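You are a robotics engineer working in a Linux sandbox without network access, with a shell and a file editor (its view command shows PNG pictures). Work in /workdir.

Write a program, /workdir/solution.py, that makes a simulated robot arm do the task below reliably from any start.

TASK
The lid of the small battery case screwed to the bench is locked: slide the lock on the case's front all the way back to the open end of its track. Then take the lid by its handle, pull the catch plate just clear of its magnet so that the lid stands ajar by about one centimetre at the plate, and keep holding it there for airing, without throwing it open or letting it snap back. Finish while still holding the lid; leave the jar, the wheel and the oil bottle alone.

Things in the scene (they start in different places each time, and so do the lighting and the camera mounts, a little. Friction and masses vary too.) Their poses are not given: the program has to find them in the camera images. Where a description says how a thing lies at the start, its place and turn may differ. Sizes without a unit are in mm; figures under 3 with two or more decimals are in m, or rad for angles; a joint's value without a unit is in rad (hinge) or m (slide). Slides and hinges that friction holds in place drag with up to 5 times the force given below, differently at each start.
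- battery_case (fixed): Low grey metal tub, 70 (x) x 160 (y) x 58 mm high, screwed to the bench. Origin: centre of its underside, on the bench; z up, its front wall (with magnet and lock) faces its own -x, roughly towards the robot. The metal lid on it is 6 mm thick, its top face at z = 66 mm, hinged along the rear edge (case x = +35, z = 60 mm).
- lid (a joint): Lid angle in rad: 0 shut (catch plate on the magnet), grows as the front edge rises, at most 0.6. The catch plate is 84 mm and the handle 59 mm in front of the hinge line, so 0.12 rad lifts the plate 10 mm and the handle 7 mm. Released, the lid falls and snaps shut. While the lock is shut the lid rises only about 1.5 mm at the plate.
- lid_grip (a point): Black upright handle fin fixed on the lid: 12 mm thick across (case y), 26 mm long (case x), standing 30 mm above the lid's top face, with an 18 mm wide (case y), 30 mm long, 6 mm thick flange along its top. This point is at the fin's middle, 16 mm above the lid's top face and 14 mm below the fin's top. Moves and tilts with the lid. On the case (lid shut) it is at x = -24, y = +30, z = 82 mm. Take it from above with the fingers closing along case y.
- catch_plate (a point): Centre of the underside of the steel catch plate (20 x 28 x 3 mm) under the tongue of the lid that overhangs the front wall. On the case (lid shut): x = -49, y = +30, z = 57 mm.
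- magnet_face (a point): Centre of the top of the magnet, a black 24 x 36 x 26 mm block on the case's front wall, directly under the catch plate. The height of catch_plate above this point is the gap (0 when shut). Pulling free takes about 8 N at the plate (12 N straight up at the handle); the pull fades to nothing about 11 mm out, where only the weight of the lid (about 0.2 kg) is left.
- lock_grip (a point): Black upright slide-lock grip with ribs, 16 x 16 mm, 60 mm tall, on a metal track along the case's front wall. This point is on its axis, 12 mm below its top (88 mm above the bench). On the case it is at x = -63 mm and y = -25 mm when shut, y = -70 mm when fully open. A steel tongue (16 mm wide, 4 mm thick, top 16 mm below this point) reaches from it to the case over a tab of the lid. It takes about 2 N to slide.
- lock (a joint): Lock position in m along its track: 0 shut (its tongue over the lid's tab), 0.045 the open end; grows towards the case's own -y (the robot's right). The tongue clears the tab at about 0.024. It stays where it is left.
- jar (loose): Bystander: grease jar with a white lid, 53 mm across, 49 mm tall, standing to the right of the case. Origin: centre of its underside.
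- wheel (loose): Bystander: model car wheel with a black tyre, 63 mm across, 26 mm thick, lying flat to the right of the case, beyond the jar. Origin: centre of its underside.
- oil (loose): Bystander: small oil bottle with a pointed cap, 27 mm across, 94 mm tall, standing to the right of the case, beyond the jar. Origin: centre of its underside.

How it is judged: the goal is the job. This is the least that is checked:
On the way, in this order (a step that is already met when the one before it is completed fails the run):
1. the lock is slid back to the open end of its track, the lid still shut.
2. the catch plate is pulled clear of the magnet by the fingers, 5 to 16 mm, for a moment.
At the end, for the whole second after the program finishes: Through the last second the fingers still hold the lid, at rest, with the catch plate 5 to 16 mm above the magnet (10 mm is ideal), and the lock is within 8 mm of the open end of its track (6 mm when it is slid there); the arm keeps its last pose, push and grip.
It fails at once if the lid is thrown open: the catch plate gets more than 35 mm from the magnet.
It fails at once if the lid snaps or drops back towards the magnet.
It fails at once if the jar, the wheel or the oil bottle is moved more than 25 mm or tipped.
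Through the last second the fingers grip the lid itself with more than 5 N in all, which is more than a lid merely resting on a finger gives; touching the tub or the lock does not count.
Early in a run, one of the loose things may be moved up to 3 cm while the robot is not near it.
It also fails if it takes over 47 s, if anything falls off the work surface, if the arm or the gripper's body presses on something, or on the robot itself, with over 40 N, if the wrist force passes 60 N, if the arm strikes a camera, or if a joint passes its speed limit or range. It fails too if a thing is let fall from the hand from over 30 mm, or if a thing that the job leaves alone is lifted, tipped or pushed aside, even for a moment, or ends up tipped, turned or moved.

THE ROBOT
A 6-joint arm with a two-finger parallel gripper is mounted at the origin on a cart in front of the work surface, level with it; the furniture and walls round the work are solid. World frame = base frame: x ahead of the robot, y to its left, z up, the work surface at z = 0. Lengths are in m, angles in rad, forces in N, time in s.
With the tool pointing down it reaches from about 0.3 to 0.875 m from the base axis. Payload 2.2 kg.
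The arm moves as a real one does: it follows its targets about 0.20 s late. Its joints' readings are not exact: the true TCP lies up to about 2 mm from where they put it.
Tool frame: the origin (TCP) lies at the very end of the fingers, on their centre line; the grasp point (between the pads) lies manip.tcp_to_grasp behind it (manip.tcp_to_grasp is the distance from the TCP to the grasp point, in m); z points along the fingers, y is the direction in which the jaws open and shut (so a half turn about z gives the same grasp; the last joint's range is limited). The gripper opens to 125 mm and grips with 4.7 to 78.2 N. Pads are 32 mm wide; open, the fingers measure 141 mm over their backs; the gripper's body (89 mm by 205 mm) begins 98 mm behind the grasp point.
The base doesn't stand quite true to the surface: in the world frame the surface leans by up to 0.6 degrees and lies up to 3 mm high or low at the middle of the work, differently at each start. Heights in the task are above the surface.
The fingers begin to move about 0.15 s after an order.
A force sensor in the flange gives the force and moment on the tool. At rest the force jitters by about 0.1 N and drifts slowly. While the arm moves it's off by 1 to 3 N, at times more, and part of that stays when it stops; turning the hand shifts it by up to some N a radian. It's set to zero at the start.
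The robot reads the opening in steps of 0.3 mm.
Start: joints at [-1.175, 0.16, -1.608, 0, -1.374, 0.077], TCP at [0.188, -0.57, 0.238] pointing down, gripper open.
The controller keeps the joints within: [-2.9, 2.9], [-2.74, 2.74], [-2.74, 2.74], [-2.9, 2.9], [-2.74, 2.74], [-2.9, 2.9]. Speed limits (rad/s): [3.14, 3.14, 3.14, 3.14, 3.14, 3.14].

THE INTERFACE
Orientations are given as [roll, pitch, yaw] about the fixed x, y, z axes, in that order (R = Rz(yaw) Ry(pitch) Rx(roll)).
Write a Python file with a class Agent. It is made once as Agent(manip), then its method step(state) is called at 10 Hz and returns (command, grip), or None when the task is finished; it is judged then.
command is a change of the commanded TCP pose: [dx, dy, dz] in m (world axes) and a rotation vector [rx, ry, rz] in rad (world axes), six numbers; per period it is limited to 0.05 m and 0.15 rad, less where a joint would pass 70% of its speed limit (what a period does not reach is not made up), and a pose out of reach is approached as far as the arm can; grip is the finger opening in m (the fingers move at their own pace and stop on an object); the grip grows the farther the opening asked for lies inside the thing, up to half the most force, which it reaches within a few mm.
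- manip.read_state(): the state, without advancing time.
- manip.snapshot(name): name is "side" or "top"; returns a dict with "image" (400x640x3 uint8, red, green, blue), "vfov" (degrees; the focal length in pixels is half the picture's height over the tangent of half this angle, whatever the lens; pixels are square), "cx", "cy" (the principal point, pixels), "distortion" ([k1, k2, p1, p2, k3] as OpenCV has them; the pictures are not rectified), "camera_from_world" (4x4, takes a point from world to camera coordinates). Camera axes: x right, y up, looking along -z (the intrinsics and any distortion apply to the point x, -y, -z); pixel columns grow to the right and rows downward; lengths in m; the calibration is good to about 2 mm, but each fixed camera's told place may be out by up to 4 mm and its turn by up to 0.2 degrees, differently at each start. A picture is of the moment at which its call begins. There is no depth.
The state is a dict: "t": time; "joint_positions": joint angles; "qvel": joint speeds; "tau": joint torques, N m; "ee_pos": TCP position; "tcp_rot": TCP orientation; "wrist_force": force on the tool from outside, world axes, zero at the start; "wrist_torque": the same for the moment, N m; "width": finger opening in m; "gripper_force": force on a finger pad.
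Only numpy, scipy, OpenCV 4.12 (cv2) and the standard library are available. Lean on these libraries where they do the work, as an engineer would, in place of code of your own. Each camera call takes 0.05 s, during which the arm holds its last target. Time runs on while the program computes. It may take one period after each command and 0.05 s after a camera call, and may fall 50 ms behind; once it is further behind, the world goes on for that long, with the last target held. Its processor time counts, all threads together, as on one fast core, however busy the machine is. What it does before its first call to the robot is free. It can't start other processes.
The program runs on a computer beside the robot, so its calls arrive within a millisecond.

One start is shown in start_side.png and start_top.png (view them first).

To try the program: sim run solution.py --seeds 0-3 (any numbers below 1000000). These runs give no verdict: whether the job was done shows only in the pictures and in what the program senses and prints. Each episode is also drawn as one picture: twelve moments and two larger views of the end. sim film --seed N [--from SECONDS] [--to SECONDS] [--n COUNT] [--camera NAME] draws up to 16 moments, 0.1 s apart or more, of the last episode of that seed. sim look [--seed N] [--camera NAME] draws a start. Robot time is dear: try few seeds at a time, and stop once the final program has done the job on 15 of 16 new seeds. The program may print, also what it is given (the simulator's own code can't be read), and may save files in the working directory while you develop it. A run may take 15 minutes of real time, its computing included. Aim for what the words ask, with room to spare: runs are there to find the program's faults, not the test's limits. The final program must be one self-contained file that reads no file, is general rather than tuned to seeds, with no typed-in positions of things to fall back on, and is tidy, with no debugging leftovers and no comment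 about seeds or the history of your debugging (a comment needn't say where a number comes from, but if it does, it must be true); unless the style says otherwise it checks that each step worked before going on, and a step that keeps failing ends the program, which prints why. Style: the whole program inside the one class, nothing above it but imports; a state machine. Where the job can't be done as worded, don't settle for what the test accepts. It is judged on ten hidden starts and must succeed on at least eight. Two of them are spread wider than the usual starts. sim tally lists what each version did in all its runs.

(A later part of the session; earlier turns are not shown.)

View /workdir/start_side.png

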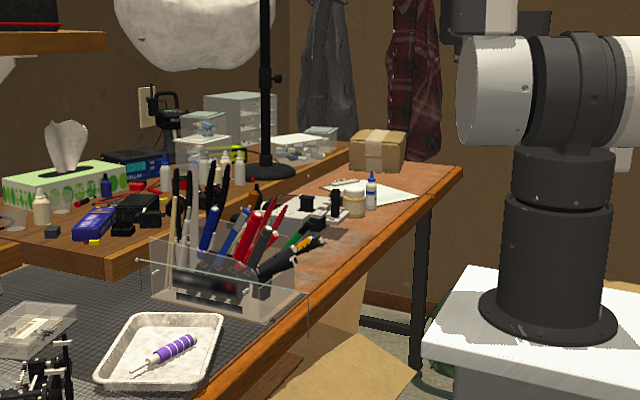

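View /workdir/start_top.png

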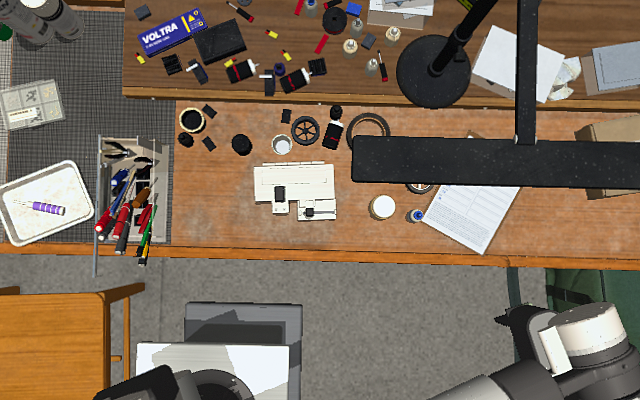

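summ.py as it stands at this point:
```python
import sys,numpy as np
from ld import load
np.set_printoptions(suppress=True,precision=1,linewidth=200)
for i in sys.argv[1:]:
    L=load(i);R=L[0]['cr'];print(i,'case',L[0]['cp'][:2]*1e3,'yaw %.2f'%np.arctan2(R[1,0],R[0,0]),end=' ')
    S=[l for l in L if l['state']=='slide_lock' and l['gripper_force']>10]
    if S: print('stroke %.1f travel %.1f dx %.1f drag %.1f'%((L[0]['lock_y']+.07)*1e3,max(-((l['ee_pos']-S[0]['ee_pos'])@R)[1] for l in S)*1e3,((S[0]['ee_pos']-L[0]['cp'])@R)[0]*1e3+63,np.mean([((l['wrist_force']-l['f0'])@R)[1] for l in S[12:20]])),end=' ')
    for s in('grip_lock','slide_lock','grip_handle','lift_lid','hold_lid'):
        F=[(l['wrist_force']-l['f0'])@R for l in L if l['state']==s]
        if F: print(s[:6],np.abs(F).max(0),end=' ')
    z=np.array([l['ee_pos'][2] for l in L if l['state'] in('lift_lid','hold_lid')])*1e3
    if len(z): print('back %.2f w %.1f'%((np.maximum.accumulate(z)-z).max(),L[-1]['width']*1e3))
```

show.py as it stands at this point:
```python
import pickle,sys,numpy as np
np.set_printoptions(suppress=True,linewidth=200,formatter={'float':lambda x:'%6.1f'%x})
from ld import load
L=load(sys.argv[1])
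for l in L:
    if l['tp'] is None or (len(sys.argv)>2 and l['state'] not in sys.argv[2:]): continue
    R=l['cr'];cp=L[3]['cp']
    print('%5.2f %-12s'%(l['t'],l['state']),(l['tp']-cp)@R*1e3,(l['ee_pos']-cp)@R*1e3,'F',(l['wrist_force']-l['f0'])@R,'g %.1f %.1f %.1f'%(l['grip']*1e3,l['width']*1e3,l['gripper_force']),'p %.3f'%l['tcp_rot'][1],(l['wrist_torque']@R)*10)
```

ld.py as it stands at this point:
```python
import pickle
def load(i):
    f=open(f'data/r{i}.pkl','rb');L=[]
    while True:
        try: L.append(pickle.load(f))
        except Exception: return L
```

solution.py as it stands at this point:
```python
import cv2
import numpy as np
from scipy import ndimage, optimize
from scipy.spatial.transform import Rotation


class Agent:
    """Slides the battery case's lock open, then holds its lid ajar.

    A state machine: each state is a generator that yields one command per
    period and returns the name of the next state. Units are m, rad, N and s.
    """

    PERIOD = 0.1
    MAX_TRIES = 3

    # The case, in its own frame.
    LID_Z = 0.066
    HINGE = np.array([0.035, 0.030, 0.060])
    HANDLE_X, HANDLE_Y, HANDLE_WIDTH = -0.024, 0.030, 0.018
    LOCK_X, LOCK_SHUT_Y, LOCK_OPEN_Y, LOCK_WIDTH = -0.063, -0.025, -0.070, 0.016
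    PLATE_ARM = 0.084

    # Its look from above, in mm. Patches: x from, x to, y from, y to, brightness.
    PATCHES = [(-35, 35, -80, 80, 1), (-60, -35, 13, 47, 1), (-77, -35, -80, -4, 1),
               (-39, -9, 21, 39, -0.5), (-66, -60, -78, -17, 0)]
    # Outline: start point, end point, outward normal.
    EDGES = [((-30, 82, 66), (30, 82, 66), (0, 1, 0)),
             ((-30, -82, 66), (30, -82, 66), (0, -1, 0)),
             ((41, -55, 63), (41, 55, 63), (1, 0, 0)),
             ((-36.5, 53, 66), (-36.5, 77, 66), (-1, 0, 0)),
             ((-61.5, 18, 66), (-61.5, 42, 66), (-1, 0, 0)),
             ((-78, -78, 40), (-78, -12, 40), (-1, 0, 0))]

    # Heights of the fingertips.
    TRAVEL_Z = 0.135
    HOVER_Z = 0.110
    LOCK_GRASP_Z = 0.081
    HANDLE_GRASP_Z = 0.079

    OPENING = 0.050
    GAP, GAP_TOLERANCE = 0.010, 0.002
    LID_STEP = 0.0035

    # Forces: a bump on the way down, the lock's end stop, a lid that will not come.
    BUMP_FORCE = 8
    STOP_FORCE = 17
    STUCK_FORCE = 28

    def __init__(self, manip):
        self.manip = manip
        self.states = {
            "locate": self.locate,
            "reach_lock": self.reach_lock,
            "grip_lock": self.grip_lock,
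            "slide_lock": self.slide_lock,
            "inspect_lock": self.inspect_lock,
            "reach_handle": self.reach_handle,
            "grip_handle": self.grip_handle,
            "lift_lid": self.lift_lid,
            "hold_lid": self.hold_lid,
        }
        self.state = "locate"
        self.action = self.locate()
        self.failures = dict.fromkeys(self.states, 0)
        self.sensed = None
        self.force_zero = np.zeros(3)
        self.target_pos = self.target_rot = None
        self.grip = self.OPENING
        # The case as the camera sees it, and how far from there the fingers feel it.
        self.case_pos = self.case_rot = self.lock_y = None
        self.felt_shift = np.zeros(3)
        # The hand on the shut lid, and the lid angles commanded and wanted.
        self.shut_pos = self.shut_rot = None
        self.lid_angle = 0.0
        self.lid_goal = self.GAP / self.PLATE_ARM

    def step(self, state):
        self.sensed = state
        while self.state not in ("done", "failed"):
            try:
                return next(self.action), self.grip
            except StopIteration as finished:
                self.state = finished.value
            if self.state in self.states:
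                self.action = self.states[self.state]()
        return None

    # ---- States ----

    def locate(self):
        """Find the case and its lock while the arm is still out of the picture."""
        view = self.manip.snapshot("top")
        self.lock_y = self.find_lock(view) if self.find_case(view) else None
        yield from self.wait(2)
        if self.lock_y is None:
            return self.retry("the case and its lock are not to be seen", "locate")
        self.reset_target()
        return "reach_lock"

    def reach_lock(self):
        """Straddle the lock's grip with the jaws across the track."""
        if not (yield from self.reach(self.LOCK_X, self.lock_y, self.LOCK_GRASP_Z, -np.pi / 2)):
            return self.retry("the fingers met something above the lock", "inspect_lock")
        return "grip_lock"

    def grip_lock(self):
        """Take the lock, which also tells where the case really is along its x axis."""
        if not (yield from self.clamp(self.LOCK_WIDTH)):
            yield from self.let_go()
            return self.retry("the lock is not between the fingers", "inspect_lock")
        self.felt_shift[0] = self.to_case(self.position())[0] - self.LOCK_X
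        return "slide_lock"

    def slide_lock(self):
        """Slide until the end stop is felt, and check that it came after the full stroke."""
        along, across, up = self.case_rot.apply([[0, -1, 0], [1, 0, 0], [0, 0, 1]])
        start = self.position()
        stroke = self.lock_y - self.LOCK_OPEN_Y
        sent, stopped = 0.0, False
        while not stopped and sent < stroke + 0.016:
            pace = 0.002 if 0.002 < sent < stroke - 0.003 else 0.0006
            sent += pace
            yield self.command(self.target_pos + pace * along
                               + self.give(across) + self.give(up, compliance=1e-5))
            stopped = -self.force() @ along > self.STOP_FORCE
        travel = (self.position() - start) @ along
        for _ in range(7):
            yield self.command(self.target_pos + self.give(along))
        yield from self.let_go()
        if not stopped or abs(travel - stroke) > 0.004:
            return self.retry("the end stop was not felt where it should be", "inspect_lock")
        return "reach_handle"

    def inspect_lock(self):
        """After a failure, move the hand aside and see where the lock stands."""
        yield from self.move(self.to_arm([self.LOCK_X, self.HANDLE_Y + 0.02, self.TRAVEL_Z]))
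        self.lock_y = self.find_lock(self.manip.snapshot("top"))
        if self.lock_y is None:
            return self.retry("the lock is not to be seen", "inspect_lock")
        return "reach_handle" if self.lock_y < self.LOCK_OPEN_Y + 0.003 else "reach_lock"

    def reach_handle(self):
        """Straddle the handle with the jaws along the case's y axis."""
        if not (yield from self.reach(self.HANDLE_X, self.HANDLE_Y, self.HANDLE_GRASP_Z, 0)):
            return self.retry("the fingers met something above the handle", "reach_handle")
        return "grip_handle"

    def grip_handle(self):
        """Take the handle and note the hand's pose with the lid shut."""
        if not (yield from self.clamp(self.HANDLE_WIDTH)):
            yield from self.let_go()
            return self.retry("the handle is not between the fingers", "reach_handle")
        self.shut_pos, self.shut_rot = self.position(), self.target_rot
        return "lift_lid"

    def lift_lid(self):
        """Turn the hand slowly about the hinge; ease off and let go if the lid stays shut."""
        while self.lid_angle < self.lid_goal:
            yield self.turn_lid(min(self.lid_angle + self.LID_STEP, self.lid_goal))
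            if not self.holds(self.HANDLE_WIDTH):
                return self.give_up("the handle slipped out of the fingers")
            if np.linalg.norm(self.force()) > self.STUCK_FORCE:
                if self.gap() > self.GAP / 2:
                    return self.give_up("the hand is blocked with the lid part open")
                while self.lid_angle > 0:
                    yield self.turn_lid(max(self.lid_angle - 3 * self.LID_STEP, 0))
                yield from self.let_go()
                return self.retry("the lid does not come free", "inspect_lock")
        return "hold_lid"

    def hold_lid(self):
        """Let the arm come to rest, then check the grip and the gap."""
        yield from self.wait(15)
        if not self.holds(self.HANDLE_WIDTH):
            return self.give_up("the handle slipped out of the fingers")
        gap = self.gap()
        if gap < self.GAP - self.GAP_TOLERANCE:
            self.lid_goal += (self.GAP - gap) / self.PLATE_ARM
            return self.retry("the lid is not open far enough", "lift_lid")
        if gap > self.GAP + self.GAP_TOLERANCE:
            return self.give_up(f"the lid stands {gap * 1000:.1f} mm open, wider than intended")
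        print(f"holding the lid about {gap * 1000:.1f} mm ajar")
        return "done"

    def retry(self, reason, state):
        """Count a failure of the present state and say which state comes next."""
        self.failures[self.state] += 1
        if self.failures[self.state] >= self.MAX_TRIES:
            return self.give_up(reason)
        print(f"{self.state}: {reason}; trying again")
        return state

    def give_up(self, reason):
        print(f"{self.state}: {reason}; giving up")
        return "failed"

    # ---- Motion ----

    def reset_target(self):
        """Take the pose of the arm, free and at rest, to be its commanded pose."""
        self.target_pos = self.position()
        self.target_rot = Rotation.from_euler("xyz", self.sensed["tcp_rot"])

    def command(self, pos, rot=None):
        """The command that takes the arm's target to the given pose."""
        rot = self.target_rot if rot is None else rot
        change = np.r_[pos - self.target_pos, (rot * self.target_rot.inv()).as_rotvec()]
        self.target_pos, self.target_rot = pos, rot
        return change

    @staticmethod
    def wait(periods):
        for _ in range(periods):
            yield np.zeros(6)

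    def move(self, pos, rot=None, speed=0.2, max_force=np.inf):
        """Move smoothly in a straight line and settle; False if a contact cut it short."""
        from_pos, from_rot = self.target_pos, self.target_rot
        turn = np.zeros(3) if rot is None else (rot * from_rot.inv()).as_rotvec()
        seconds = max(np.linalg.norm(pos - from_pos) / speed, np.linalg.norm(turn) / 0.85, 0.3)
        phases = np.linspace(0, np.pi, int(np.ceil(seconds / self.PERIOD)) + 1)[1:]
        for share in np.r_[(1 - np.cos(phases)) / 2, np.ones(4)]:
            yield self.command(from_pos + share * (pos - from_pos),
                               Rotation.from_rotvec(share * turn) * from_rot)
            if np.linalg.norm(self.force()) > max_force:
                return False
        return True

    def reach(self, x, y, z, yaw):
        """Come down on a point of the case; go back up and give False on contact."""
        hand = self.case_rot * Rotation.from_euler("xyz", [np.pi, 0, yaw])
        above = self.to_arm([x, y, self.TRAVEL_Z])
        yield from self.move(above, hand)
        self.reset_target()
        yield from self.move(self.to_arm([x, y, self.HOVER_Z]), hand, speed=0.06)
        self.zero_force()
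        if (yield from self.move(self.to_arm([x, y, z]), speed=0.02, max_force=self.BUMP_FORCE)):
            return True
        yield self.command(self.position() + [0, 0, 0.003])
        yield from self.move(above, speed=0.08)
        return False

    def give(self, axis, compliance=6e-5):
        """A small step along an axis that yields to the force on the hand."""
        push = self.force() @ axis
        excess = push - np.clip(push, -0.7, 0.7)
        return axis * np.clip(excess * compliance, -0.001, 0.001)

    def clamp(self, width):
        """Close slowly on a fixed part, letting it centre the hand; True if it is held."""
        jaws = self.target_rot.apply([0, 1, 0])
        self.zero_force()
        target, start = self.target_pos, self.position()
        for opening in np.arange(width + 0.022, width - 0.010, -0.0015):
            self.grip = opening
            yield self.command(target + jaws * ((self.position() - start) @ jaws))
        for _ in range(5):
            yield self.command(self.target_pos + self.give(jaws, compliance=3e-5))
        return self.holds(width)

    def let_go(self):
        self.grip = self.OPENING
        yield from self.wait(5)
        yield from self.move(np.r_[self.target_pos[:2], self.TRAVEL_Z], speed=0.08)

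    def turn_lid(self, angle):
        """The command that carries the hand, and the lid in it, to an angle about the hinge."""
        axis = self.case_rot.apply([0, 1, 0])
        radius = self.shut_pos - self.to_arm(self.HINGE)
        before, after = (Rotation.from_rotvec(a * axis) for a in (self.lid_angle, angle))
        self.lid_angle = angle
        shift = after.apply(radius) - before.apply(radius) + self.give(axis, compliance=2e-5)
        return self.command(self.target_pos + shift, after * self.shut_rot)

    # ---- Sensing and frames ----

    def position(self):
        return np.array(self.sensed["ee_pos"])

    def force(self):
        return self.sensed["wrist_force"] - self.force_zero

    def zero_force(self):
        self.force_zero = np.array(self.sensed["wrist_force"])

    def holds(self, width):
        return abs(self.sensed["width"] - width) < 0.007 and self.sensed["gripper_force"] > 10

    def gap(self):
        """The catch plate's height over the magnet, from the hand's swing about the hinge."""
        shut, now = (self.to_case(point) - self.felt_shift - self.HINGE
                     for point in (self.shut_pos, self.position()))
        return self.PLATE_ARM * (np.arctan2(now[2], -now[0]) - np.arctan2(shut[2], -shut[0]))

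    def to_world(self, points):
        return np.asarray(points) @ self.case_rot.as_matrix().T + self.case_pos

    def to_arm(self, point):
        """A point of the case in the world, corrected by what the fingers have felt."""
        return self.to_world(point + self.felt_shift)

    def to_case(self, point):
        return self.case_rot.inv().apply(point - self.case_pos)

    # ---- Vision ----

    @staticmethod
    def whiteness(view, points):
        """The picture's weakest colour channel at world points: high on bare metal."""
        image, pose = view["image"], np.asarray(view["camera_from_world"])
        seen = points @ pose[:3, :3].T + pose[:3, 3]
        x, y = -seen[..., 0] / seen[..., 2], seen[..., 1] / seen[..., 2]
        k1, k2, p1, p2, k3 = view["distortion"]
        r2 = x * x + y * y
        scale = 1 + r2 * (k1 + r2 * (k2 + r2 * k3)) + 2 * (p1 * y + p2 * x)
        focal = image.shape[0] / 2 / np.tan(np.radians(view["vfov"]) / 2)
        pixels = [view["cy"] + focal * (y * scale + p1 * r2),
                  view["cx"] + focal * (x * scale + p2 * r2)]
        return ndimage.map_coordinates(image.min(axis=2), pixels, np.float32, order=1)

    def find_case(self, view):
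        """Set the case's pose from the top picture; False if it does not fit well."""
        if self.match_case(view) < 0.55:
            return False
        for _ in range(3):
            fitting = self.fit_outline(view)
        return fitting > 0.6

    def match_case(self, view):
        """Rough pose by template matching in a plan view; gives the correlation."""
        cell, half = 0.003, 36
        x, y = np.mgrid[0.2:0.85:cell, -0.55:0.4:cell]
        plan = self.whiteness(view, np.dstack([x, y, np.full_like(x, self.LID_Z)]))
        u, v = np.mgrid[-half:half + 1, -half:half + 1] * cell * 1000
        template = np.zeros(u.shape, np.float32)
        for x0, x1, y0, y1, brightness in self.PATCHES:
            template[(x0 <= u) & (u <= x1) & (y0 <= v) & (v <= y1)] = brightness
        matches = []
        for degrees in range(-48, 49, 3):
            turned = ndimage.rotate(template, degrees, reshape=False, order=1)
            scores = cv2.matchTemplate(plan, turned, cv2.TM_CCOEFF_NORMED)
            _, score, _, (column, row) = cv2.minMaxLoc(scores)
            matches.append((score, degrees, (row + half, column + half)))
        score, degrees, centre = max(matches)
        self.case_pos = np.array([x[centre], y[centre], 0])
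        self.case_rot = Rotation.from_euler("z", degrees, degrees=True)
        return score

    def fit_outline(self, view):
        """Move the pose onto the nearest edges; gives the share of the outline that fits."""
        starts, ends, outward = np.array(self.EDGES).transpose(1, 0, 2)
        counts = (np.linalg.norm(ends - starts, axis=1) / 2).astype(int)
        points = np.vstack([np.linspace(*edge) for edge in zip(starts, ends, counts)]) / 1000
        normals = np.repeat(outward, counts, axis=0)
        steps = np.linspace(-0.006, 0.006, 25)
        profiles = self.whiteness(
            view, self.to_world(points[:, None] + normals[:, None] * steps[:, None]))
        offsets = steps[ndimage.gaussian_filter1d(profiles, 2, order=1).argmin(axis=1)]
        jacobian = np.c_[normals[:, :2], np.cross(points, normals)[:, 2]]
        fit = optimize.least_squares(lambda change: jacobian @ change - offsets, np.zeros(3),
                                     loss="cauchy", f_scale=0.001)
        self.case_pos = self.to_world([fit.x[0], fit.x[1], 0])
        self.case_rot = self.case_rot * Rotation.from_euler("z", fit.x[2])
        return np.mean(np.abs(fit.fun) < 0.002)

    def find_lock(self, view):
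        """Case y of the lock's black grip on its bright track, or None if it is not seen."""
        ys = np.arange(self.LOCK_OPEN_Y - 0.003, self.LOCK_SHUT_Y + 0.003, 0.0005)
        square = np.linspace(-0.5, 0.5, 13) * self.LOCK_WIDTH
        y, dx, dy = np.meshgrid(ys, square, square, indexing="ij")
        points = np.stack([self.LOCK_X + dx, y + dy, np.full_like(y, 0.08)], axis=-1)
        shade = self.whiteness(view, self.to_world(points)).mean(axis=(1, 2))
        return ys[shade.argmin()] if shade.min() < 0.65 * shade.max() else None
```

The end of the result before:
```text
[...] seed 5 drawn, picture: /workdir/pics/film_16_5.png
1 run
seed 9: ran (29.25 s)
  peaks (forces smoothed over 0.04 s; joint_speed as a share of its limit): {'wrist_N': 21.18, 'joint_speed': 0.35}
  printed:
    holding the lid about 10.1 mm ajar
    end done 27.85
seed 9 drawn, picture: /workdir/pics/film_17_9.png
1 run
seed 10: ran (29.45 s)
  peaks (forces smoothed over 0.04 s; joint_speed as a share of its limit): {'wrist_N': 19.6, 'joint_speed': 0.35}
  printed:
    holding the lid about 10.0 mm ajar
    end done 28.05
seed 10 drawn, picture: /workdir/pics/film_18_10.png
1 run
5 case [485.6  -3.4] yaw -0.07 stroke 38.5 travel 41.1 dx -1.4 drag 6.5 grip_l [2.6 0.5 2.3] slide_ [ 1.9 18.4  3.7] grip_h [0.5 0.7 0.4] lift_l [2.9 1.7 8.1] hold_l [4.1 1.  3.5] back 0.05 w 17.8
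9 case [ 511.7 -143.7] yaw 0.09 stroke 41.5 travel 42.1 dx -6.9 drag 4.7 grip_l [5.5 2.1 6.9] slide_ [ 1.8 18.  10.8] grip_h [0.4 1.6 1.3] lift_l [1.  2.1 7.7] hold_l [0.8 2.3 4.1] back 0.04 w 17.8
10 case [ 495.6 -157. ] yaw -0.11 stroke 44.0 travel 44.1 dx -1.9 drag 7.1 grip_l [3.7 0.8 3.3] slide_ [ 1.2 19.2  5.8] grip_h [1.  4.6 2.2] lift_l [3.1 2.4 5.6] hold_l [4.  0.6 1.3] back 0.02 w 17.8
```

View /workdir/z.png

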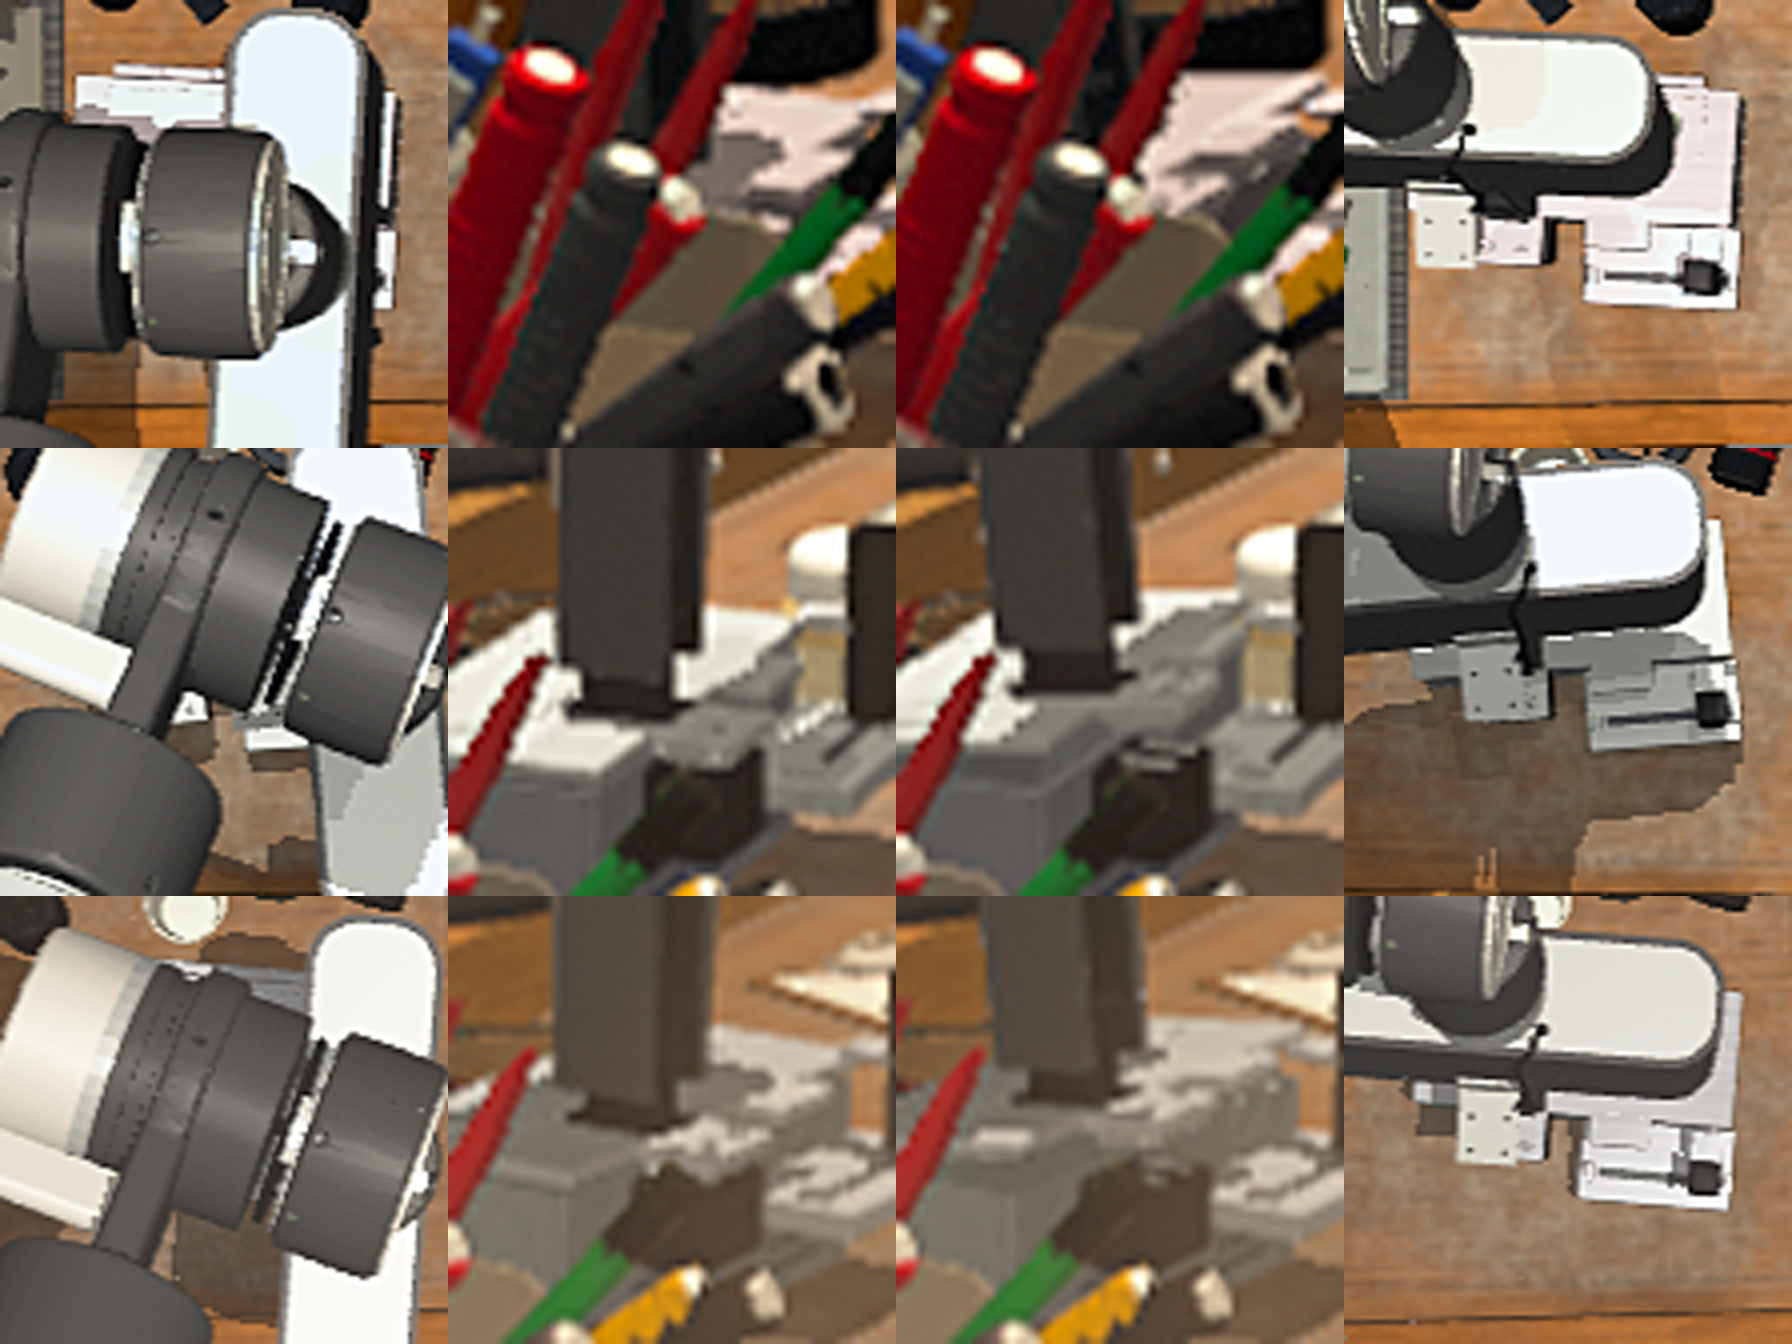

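```bash
cd /workdir; python3 - <<'E'
t=open('solution.py').read()
t=t.replace("np.full_like(y, 0.08)]","np.full_like(y, self.LOCK_MID_Z)]").replace("    PLATE_ARM = 0.084","    LOCK_MID_Z = 0.070\n    PLATE_ARM = 0.084").replace("< 0.55:","< 0.45:")
open('solution.py','w').write(t)
open('inj.py','w').write(t.replace('self.reset_target()\n        return "reach_lock"','self.reset_target()\n        return "reach_handle"')+open('dbg_tail.py').read())
E
sim run inj.py --seeds 2; mv data/last.pkl data/r2.pkl; python3 summ.py 2; python3 show.py 2 lift_lid | cut -c1-112 | head -45 | awk 'NR%2==0'
python3 - <<'E'
from ld import load
from solution import Agent
a=Agent(None)
for i in (0,5,9,10,2):
    L=[l for l in load(i) if 'pics' in l];a.find_case(L[0]['pics']['top']);print(i,[a.find_lock(l['pics']['top']) for l in (L[0],L[-1])])
E
```

```text
seed 2: ran (42.8 s)
  peaks (forces smoothed over 0.04 s; joint_speed as a share of its limit): {'wrist_N': 29.95, 'joint_speed': 0.35}
  printed:
    lift_lid: the lid does not come free; trying again
    holding the lid about 10.1 mm ajar
    end done 41.4
seed 2 drawn, picture: /workdir/pics/film_19_2.png
1 run
2 case [ 486.3 -139.6] yaw -0.13 stroke 33.0 travel 34.3 dx -5.0 drag 7.3 grip_l [5.4 2.5 8.1] slide_ [ 1.8 17.9  8.6] grip_h [1.6 7.8 2.2] lift_l [ 3.9  3.4 30.4] hold_l [2.7 3.9 2.7] back 54.80 w 17.8
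 9.45 lift_lid     [ -23.9   27.3   79.4] [ -23.8   28.4   78.8] F [  -0.8   -1.6    3.6] g 8.5 17.8 39.1 p 0.00
 9.65 lift_lid     [ -23.7   27.2   79.8] [ -23.9   28.4   78.8] F [  -1.1   -1.4    3.8] g 8.5 17.8 39.1 p 0.00
 9.85 lift_lid     [ -23.6   27.2   80.2] [ -24.0   28.4   78.8] F [  -1.3   -1.0    0.9] g 8.5 17.8 39.1 p 0.01
10.05 lift_lid     [ -23.5   27.2   80.6] [ -24.1   28.4   78.9] F [  -0.9   -1.3   -3.3] g 8.5 17.8 39.1 p 0.01
10.25 lift_lid     [ -23.3   27.2   81.0] [ -23.8   28.3   79.5] F [  -0.3   -1.1   -5.9] g 8.5 17.8 39.1 p 0.02
10.45 lift_lid     [ -23.2   27.2   81.5] [ -23.6   28.3   79.9] F [   0.3   -0.1   -9.0] g 8.5 17.8 39.1 p 0.03
10.65 lift_lid     [ -23.0   27.2   81.9] [ -23.7   28.3   80.0] F [   0.6   -0.0  -14.1] g 8.5 17.8 39.1 p 0.04
10.85 lift_lid     [ -22.9   27.2   82.3] [ -23.9   28.3   80.1] F [   0.8   -0.3  -19.0] g 8.5 17.8 39.1 p 0.04
11.05 lift_lid     [ -22.7   27.2   82.7] [ -24.0   28.3   80.1] F [   1.9   -0.4  -25.7] g 8.5 17.8 39.1 p 0.05
11.25 lift_lid     [ -23.2   27.2   81.5] [ -24.1   28.3   80.2] F [   1.3   -0.1  -29.0] g 8.5 17.8 39.1 p 0.06
11.45 lift_lid     [ -23.6   27.2   80.2] [ -23.9   28.3   80.2] F [   1.6   -0.2  -28.8] g 8.5 17.8 39.1 p 0.05
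11.65 lift_lid     [ -24.0   27.2   79.0] [ -23.7   28.3   80.1] F [   2.9    0.6  -25.0] g 8.5 17.8 39.1 p 0.03
11.85 lift_lid     [ -24.0   27.2   79.0] [ -23.4   28.3   80.1] F [   3.9    1.6  -19.7] g 50.0 17.8 39.1 p 0.0
12.05 lift_lid     [ -24.0   27.2   79.0] [ -23.3   26.9   81.5] F [  -3.3    0.5   -0.5] g 50.0 23.7 0.0 p 0.00
12.25 lift_lid     [ -24.0   27.2   79.0] [ -22.1   26.5   81.8] F [  -0.4    0.0   -0.1] g 50.0 49.2 0.0 p -0.0
12.45 lift_lid     [ -24.0   27.2   89.5] [ -23.1   27.3   80.2] F [  -0.3    0.0   -0.1] g 50.0 49.9 0.0 p -0.0
12.65 lift_lid     [ -24.0   27.2  113.2] [ -26.0   27.7   82.8] F [  -1.3   -0.3   -0.8] g 50.0 49.9 0.0 p 0.00
12.85 lift_lid     [ -24.0   27.2  132.2] [ -23.9   27.6  102.9] F [  -0.8    0.9    0.8] g 50.0 49.9 0.0 p 0.00
13.05 lift_lid     [ -24.0   27.2  135.0] [ -23.0   27.7  124.2] F [   0.0    0.9    0.1] g 50.0 49.9 0.0 p -0.0
13.25 lift_lid     [ -24.0   27.2  135.0] [ -23.6   27.7  132.9] F [  -1.1    0.5    0.3] g 50.0 49.9 0.0 p -0.0
36.30 lift_lid     [ -28.9   27.9   79.2] [ -28.7   28.3   78.9] F [   0.8   -1.8    1.5] g 8.5 17.8 39.1 p -0.0
36.60 lift_lid     [ -28.8   27.8   79.6] [ -28.7   28.3   78.9] F [   0.1   -1.5    3.6] g 8.5 17.8 39.1 p 0.00
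0 [np.float64(-0.02899999999999997), np.float64(-0.07)]
5 [np.float64(-0.02999999999999997), np.float64(-0.069)]
9 [np.float64(-0.02799999999999997), np.float64(-0.069)]
10 [np.float64(-0.025499999999999967), np.float64(-0.0695)]
2 [np.float64(-0.03699999999999998), np.float64(-0.07050000000000001)]
```

```bash
cd /workdir; python3 - <<'E'
t=open('solution.py').read()
o="3 * self.LID_STEP, 0))\n                yield from self.let_go()"
assert o in t
t=t.replace(o,"3 * self.LID_STEP, 0))\n                yield from self.wait(8)\n                yield from self.let_go()")
open('solution.py','w').write(t)
E
sim run solution.py --seeds 100-103; sim run solution.py --seeds 104-107
```

```text
seed 100: ran (29.05 s)
  peaks (forces smoothed over 0.04 s; joint_speed as a share of its limit): {'wrist_N': 18.74, 'joint_speed': 0.35}
  printed:
    holding the lid about 10.2 mm ajar
seed 101: ran (28.65 s)
  peaks (forces smoothed over 0.04 s; joint_speed as a share of its limit): {'wrist_N': 19.97, 'joint_speed': 0.35}
  printed:
    holding the lid about 10.2 mm ajar
seed 102: ran (28.75 s)
  peaks (forces smoothed over 0.04 s; joint_speed as a share of its limit): {'wrist_N': 18.74, 'joint_speed': 0.34}
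  printed:
    holding the lid about 10.2 mm ajar
seed 103: ran (29.1 s, 0.05 s of it while the program computed)
  peaks (forces smoothed over 0.04 s; joint_speed as a share of its limit): {'wrist_N': 19.82, 'joint_speed': 0.34}
  printed:
    holding the lid about 10.2 mm ajar
seed 100 drawn, picture: /workdir/pics/film_23_100.png
seed 101 drawn, picture: /workdir/pics/film_23_101.png
seed 102 drawn, picture: /workdir/pics/film_23_102.png
seed 103 drawn, picture: /workdir/pics/film_23_103.png
4 run
seed 104: ran (29.25 s)
  peaks (forces smoothed over 0.04 s; joint_speed as a share of its limit): {'wrist_N': 18.51, 'joint_speed': 0.35}
  printed:
    holding the lid about 10.0 mm ajar
seed 105: ran (29.51 s, 0.06 s of it while the program computed)
  peaks (forces smoothed over 0.04 s; joint_speed as a share of its limit): {'wrist_N': 18.78, 'joint_speed': 0.35}
  printed:
    holding the lid about 9.9 mm ajar
seed 106: ran (28.35 s)
  peaks (forces smoothed over 0.04 s; joint_speed as a share of its limit): {'wrist_N': 20.28, 'joint_speed': 0.34}
  printed:
    holding the lid about 10.1 mm ajar
seed 107: ran (29.25 s)
  peaks (forces smoothed over 0.04 s; joint_speed as a share of its limit): {'wrist_N': 19.45, 'joint_speed': 0.34}
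  printed:
    holding the lid about 10.2 mm ajar
seed 104 drawn, picture: /workdir/pics/film_27_104.png
seed 105 drawn, picture: /workdir/pics/film_27_105.png
seed 106 drawn, picture: /workdir/pics/film_27_106.png
seed 107 drawn, picture: /workdir/pics/film_27_107.png
4 run
```

```bash
cd /workdir; sim run solution.py --seeds 108-111 | grep -v drawn; sim run solution.py --seeds 112-115 | grep -v drawn; sim tally
python3 - <<'E'
import cv2,glob,numpy as np
for k,r in enumerate((range(100,108),range(108,116))):
    T=[]
    for i in r:
        im=cv2.imread(glob.glob(f'pics/film_*_{i}.png')[0])
        a=cv2.resize(im[840:980,150:410],(557,300),interpolation=cv2.INTER_CUBIC);b=cv2.resize(im[875:975,810:940],(390,300),interpolation=cv2.INTER_CUBIC)
        t=cv2.convertScaleAbs(np.hstack([a,b]),alpha=1.7);cv2.putText(t,str(i),(5,290),0,.8,(0,255,255),2);T.append(t)
    cv2.imwrite(f'end{k}.png',np.vstack([np.hstack(T[i:i+2]) for i in range(0,8,2)]))
E
```

View /workdir/end0.png

View /workdir/end1.png

```text
seed 108: ran (29.35 s)
  peaks (forces smoothed over 0.04 s; joint_speed as a share of its limit): {'wrist_N': 18.03, 'joint_speed': 0.35}
  printed:
    holding the lid about 10.3 mm ajar
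seed 109: ran (28.8 s, 0.05 s of it while the program computed)
  peaks (forces smoothed over 0.04 s; joint_speed as a share of its limit): {'wrist_N': 19.21, 'joint_speed': 0.35}
  printed:
    holding the lid about 10.2 mm ajar
seed 110: ran (29.25 s)
  peaks (forces smoothed over 0.04 s; joint_speed as a share of its limit): {'wrist_N': 18.64, 'joint_speed': 0.34}
  printed:
    holding the lid about 10.0 mm ajar
seed 111: ran (28.95 s)
  peaks (forces smoothed over 0.04 s; joint_speed as a share of its limit): {'wrist_N': 19.81, 'joint_speed': 0.34}
  printed:
    holding the lid about 10.0 mm ajar
4 run
seed 112: ran (29.75 s)
  peaks (forces smoothed over 0.04 s; joint_speed as a share of its limit): {'wrist_N': 19.95, 'joint_speed': 0.35}
  printed:
    holding the lid about 10.3 mm ajar
seed 113: ran (29.1 s, 0.05 s of it while the program computed)
  peaks (forces smoothed over 0.04 s; joint_speed as a share of its limit): {'wrist_N': 19.8, 'joint_speed': 0.34}
  printed:
    holding the lid about 10.0 mm ajar
seed 114: ran (28.75 s)
  peaks (forces smoothed over 0.04 s; joint_speed as a share of its limit): {'wrist_N': 19.72, 'joint_speed': 0.34}
  printed:
    holding the lid about 10.2 mm ajar
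seed 115: ran (29.0 s, 0.05 s of it while the program computed)
  peaks (forces smoothed over 0.04 s; joint_speed as a share of its limit): {'wrist_N': 19.92, 'joint_speed': 0.34}
  printed:
    holding the lid about 10.2 mm ajar
4 run
version 1, grab.py: 12 runs, on seeds 0-11; peak wrist force 0 N, highest fall 0 mm, largest shift of a thing to be left alone 0 mm
version 2, dbg.py: 1 runs, on seeds 0; peak wrist force 21 N, highest fall 0 mm, largest shift of a thing to be left alone 0 mm
version 3, dbg.py: 1 runs, on seeds 0; peak wrist force 7 N, highest fall 0 mm, largest shift of a thing to be left alone 0 mm
version 4, dbg.py: 1 runs, on seeds 0; peak wrist force 19 N, highest fall 0 mm, largest shift of a thing to be left alone 0 mm
version 5, dbg.py: 3 runs, on seeds 5,9-10; peak wrist force 21 N, highest fall 0 mm, largest shift of a thing to be left alone 0 mm
version 6, inj.py: 1 runs, on seeds 2; peak wrist force 30 N, highest fall 0 mm, largest shift of a thing to be left alone 0 mm
version 7, solution.py as it stands: 16 runs, on seeds 100-115; peak wrist force 20 N, highest fall 0 mm, largest shift of a thing to be left alone 0 mm
```

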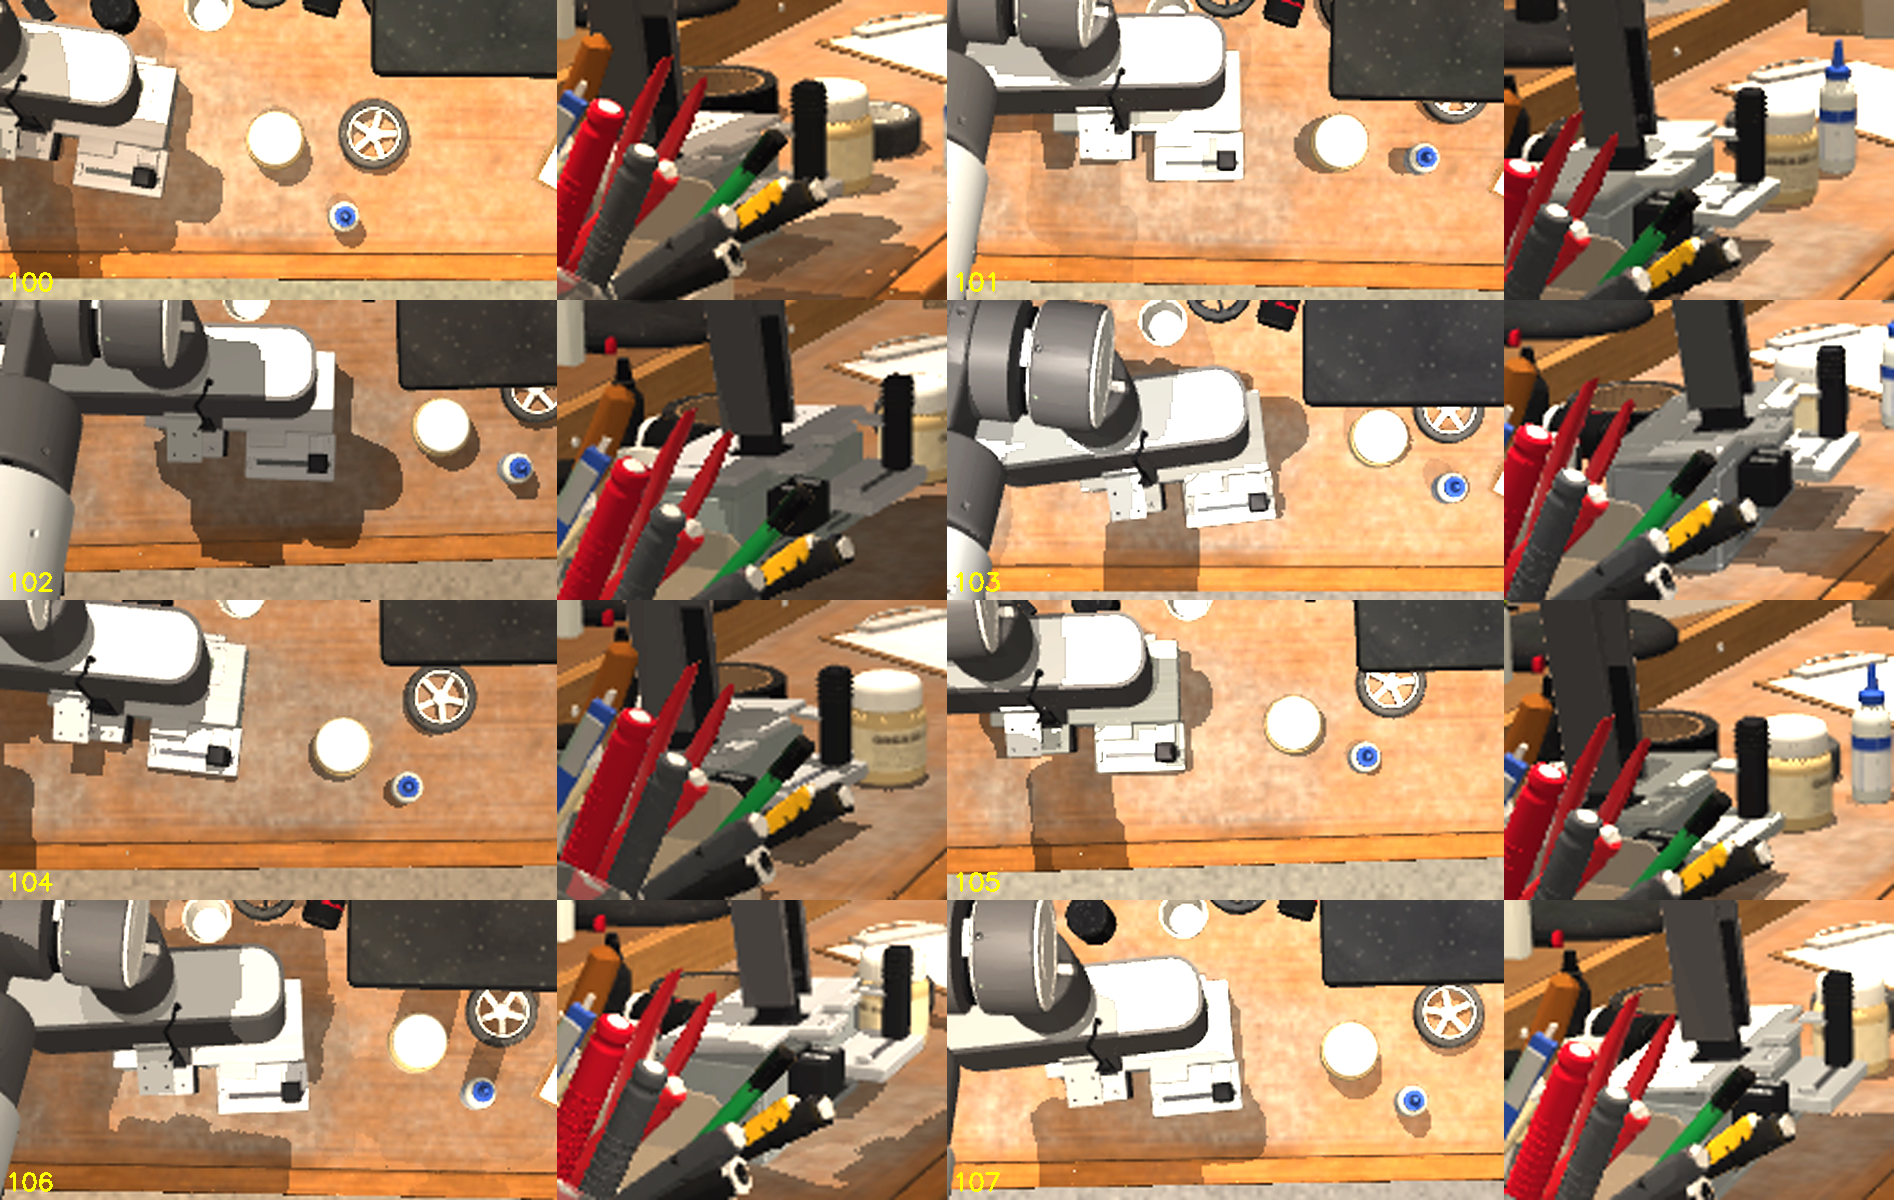

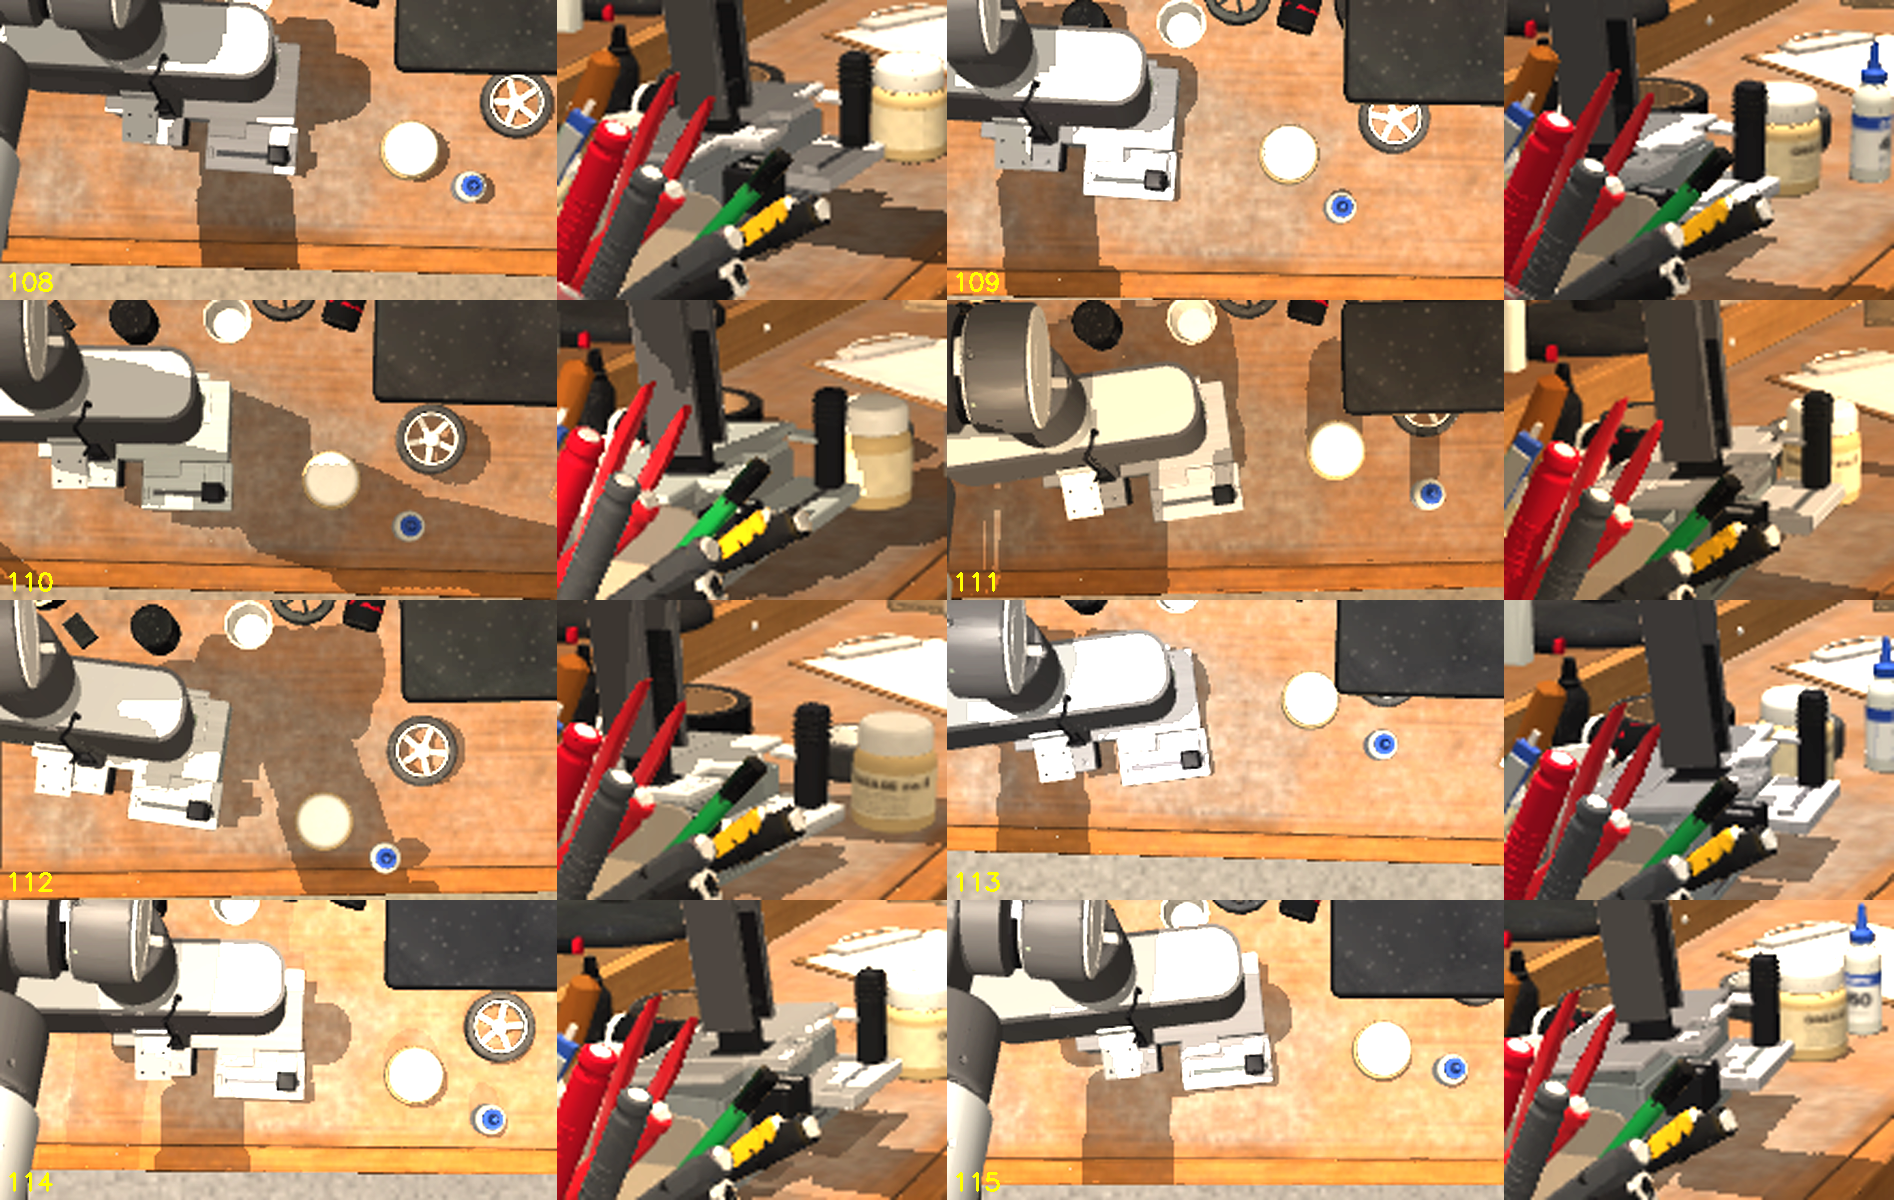

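```bash
cd /workdir; head -48 solution.py; grep -nE '^[^ ]|print|open\(|pickle|seed' solution.py; sim tally | tail -1
```

```text
import cv2
import numpy as np
from scipy import ndimage, optimize
from scipy.spatial.transform import Rotation


class Agent:
    """Slides the battery case's lock open, then holds its lid ajar.

    A state machine: each state is a generator that yields one command per
    period and returns the name of the next state. Units are m, rad, N and s.
    """

    PERIOD = 0.1
    MAX_TRIES = 3

    # The case, in its own frame.
    LID_Z = 0.066
    HINGE = np.array([0.035, 0.030, 0.060])
    HANDLE_X, HANDLE_Y, HANDLE_WIDTH = -0.024, 0.030, 0.018
    LOCK_X, LOCK_SHUT_Y, LOCK_OPEN_Y, LOCK_WIDTH = -0.063, -0.025, -0.070, 0.016
    LOCK_MID_Z = 0.070
    PLATE_ARM = 0.084

    # Its look from above, in mm. Patches: x from, x to, y from, y to, brightness.
    PATCHES = [(-35, 35, -80, 80, 1), (-60, -35, 13, 47, 1), (-77, -35, -80, -4, 1),
               (-39, -9, 21, 39, -0.5), (-66, -60, -78, -17, 0)]
    # Outline: start point, end point, outward normal.
    EDGES = [((-30, 82, 66), (30, 82, 66), (0, 1, 0)),
             ((-30, -82, 66), (30, -82, 66), (0, -1, 0)),
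             ((41, -55, 63), (41, 55, 63), (1, 0, 0)),
             ((-36.5, 53, 66), (-36.5, 77, 66), (-1, 0, 0)),
             ((-61.5, 18, 66), (-61.5, 42, 66), (-1, 0, 0)),
             ((-78, -78, 40), (-78, -12, 40), (-1, 0, 0))]

    # Heights of the fingertips.
    TRAVEL_Z = 0.135
    HOVER_Z = 0.110
    LOCK_GRASP_Z = 0.081
    HANDLE_GRASP_Z = 0.079

    OPENING = 0.050
    GAP, GAP_TOLERANCE = 0.010, 0.002
    LID_STEP = 0.0035

    # Forces: a bump on the way down, the lock's end stop, a lid that will not come.
    BUMP_FORCE = 8
    STOP_FORCE = 17
1:import cv2
2:import numpy as np
3:from scipy import ndimage, optimize
4:from scipy.spatial.transform import Rotation
7:class Agent:
185:        print(f"holding the lid about {gap * 1000:.1f} mm ajar")
193:        print(f"{self.state}: {reason}; trying again")
197:        print(f"{self.state}: {reason}; giving up")
version 7, solution.py as it stands: 16 runs, on seeds 100-115; peak wrist force 20 N, highest fall 0 mm, largest shift of a thing to be left alone 0 mm
```

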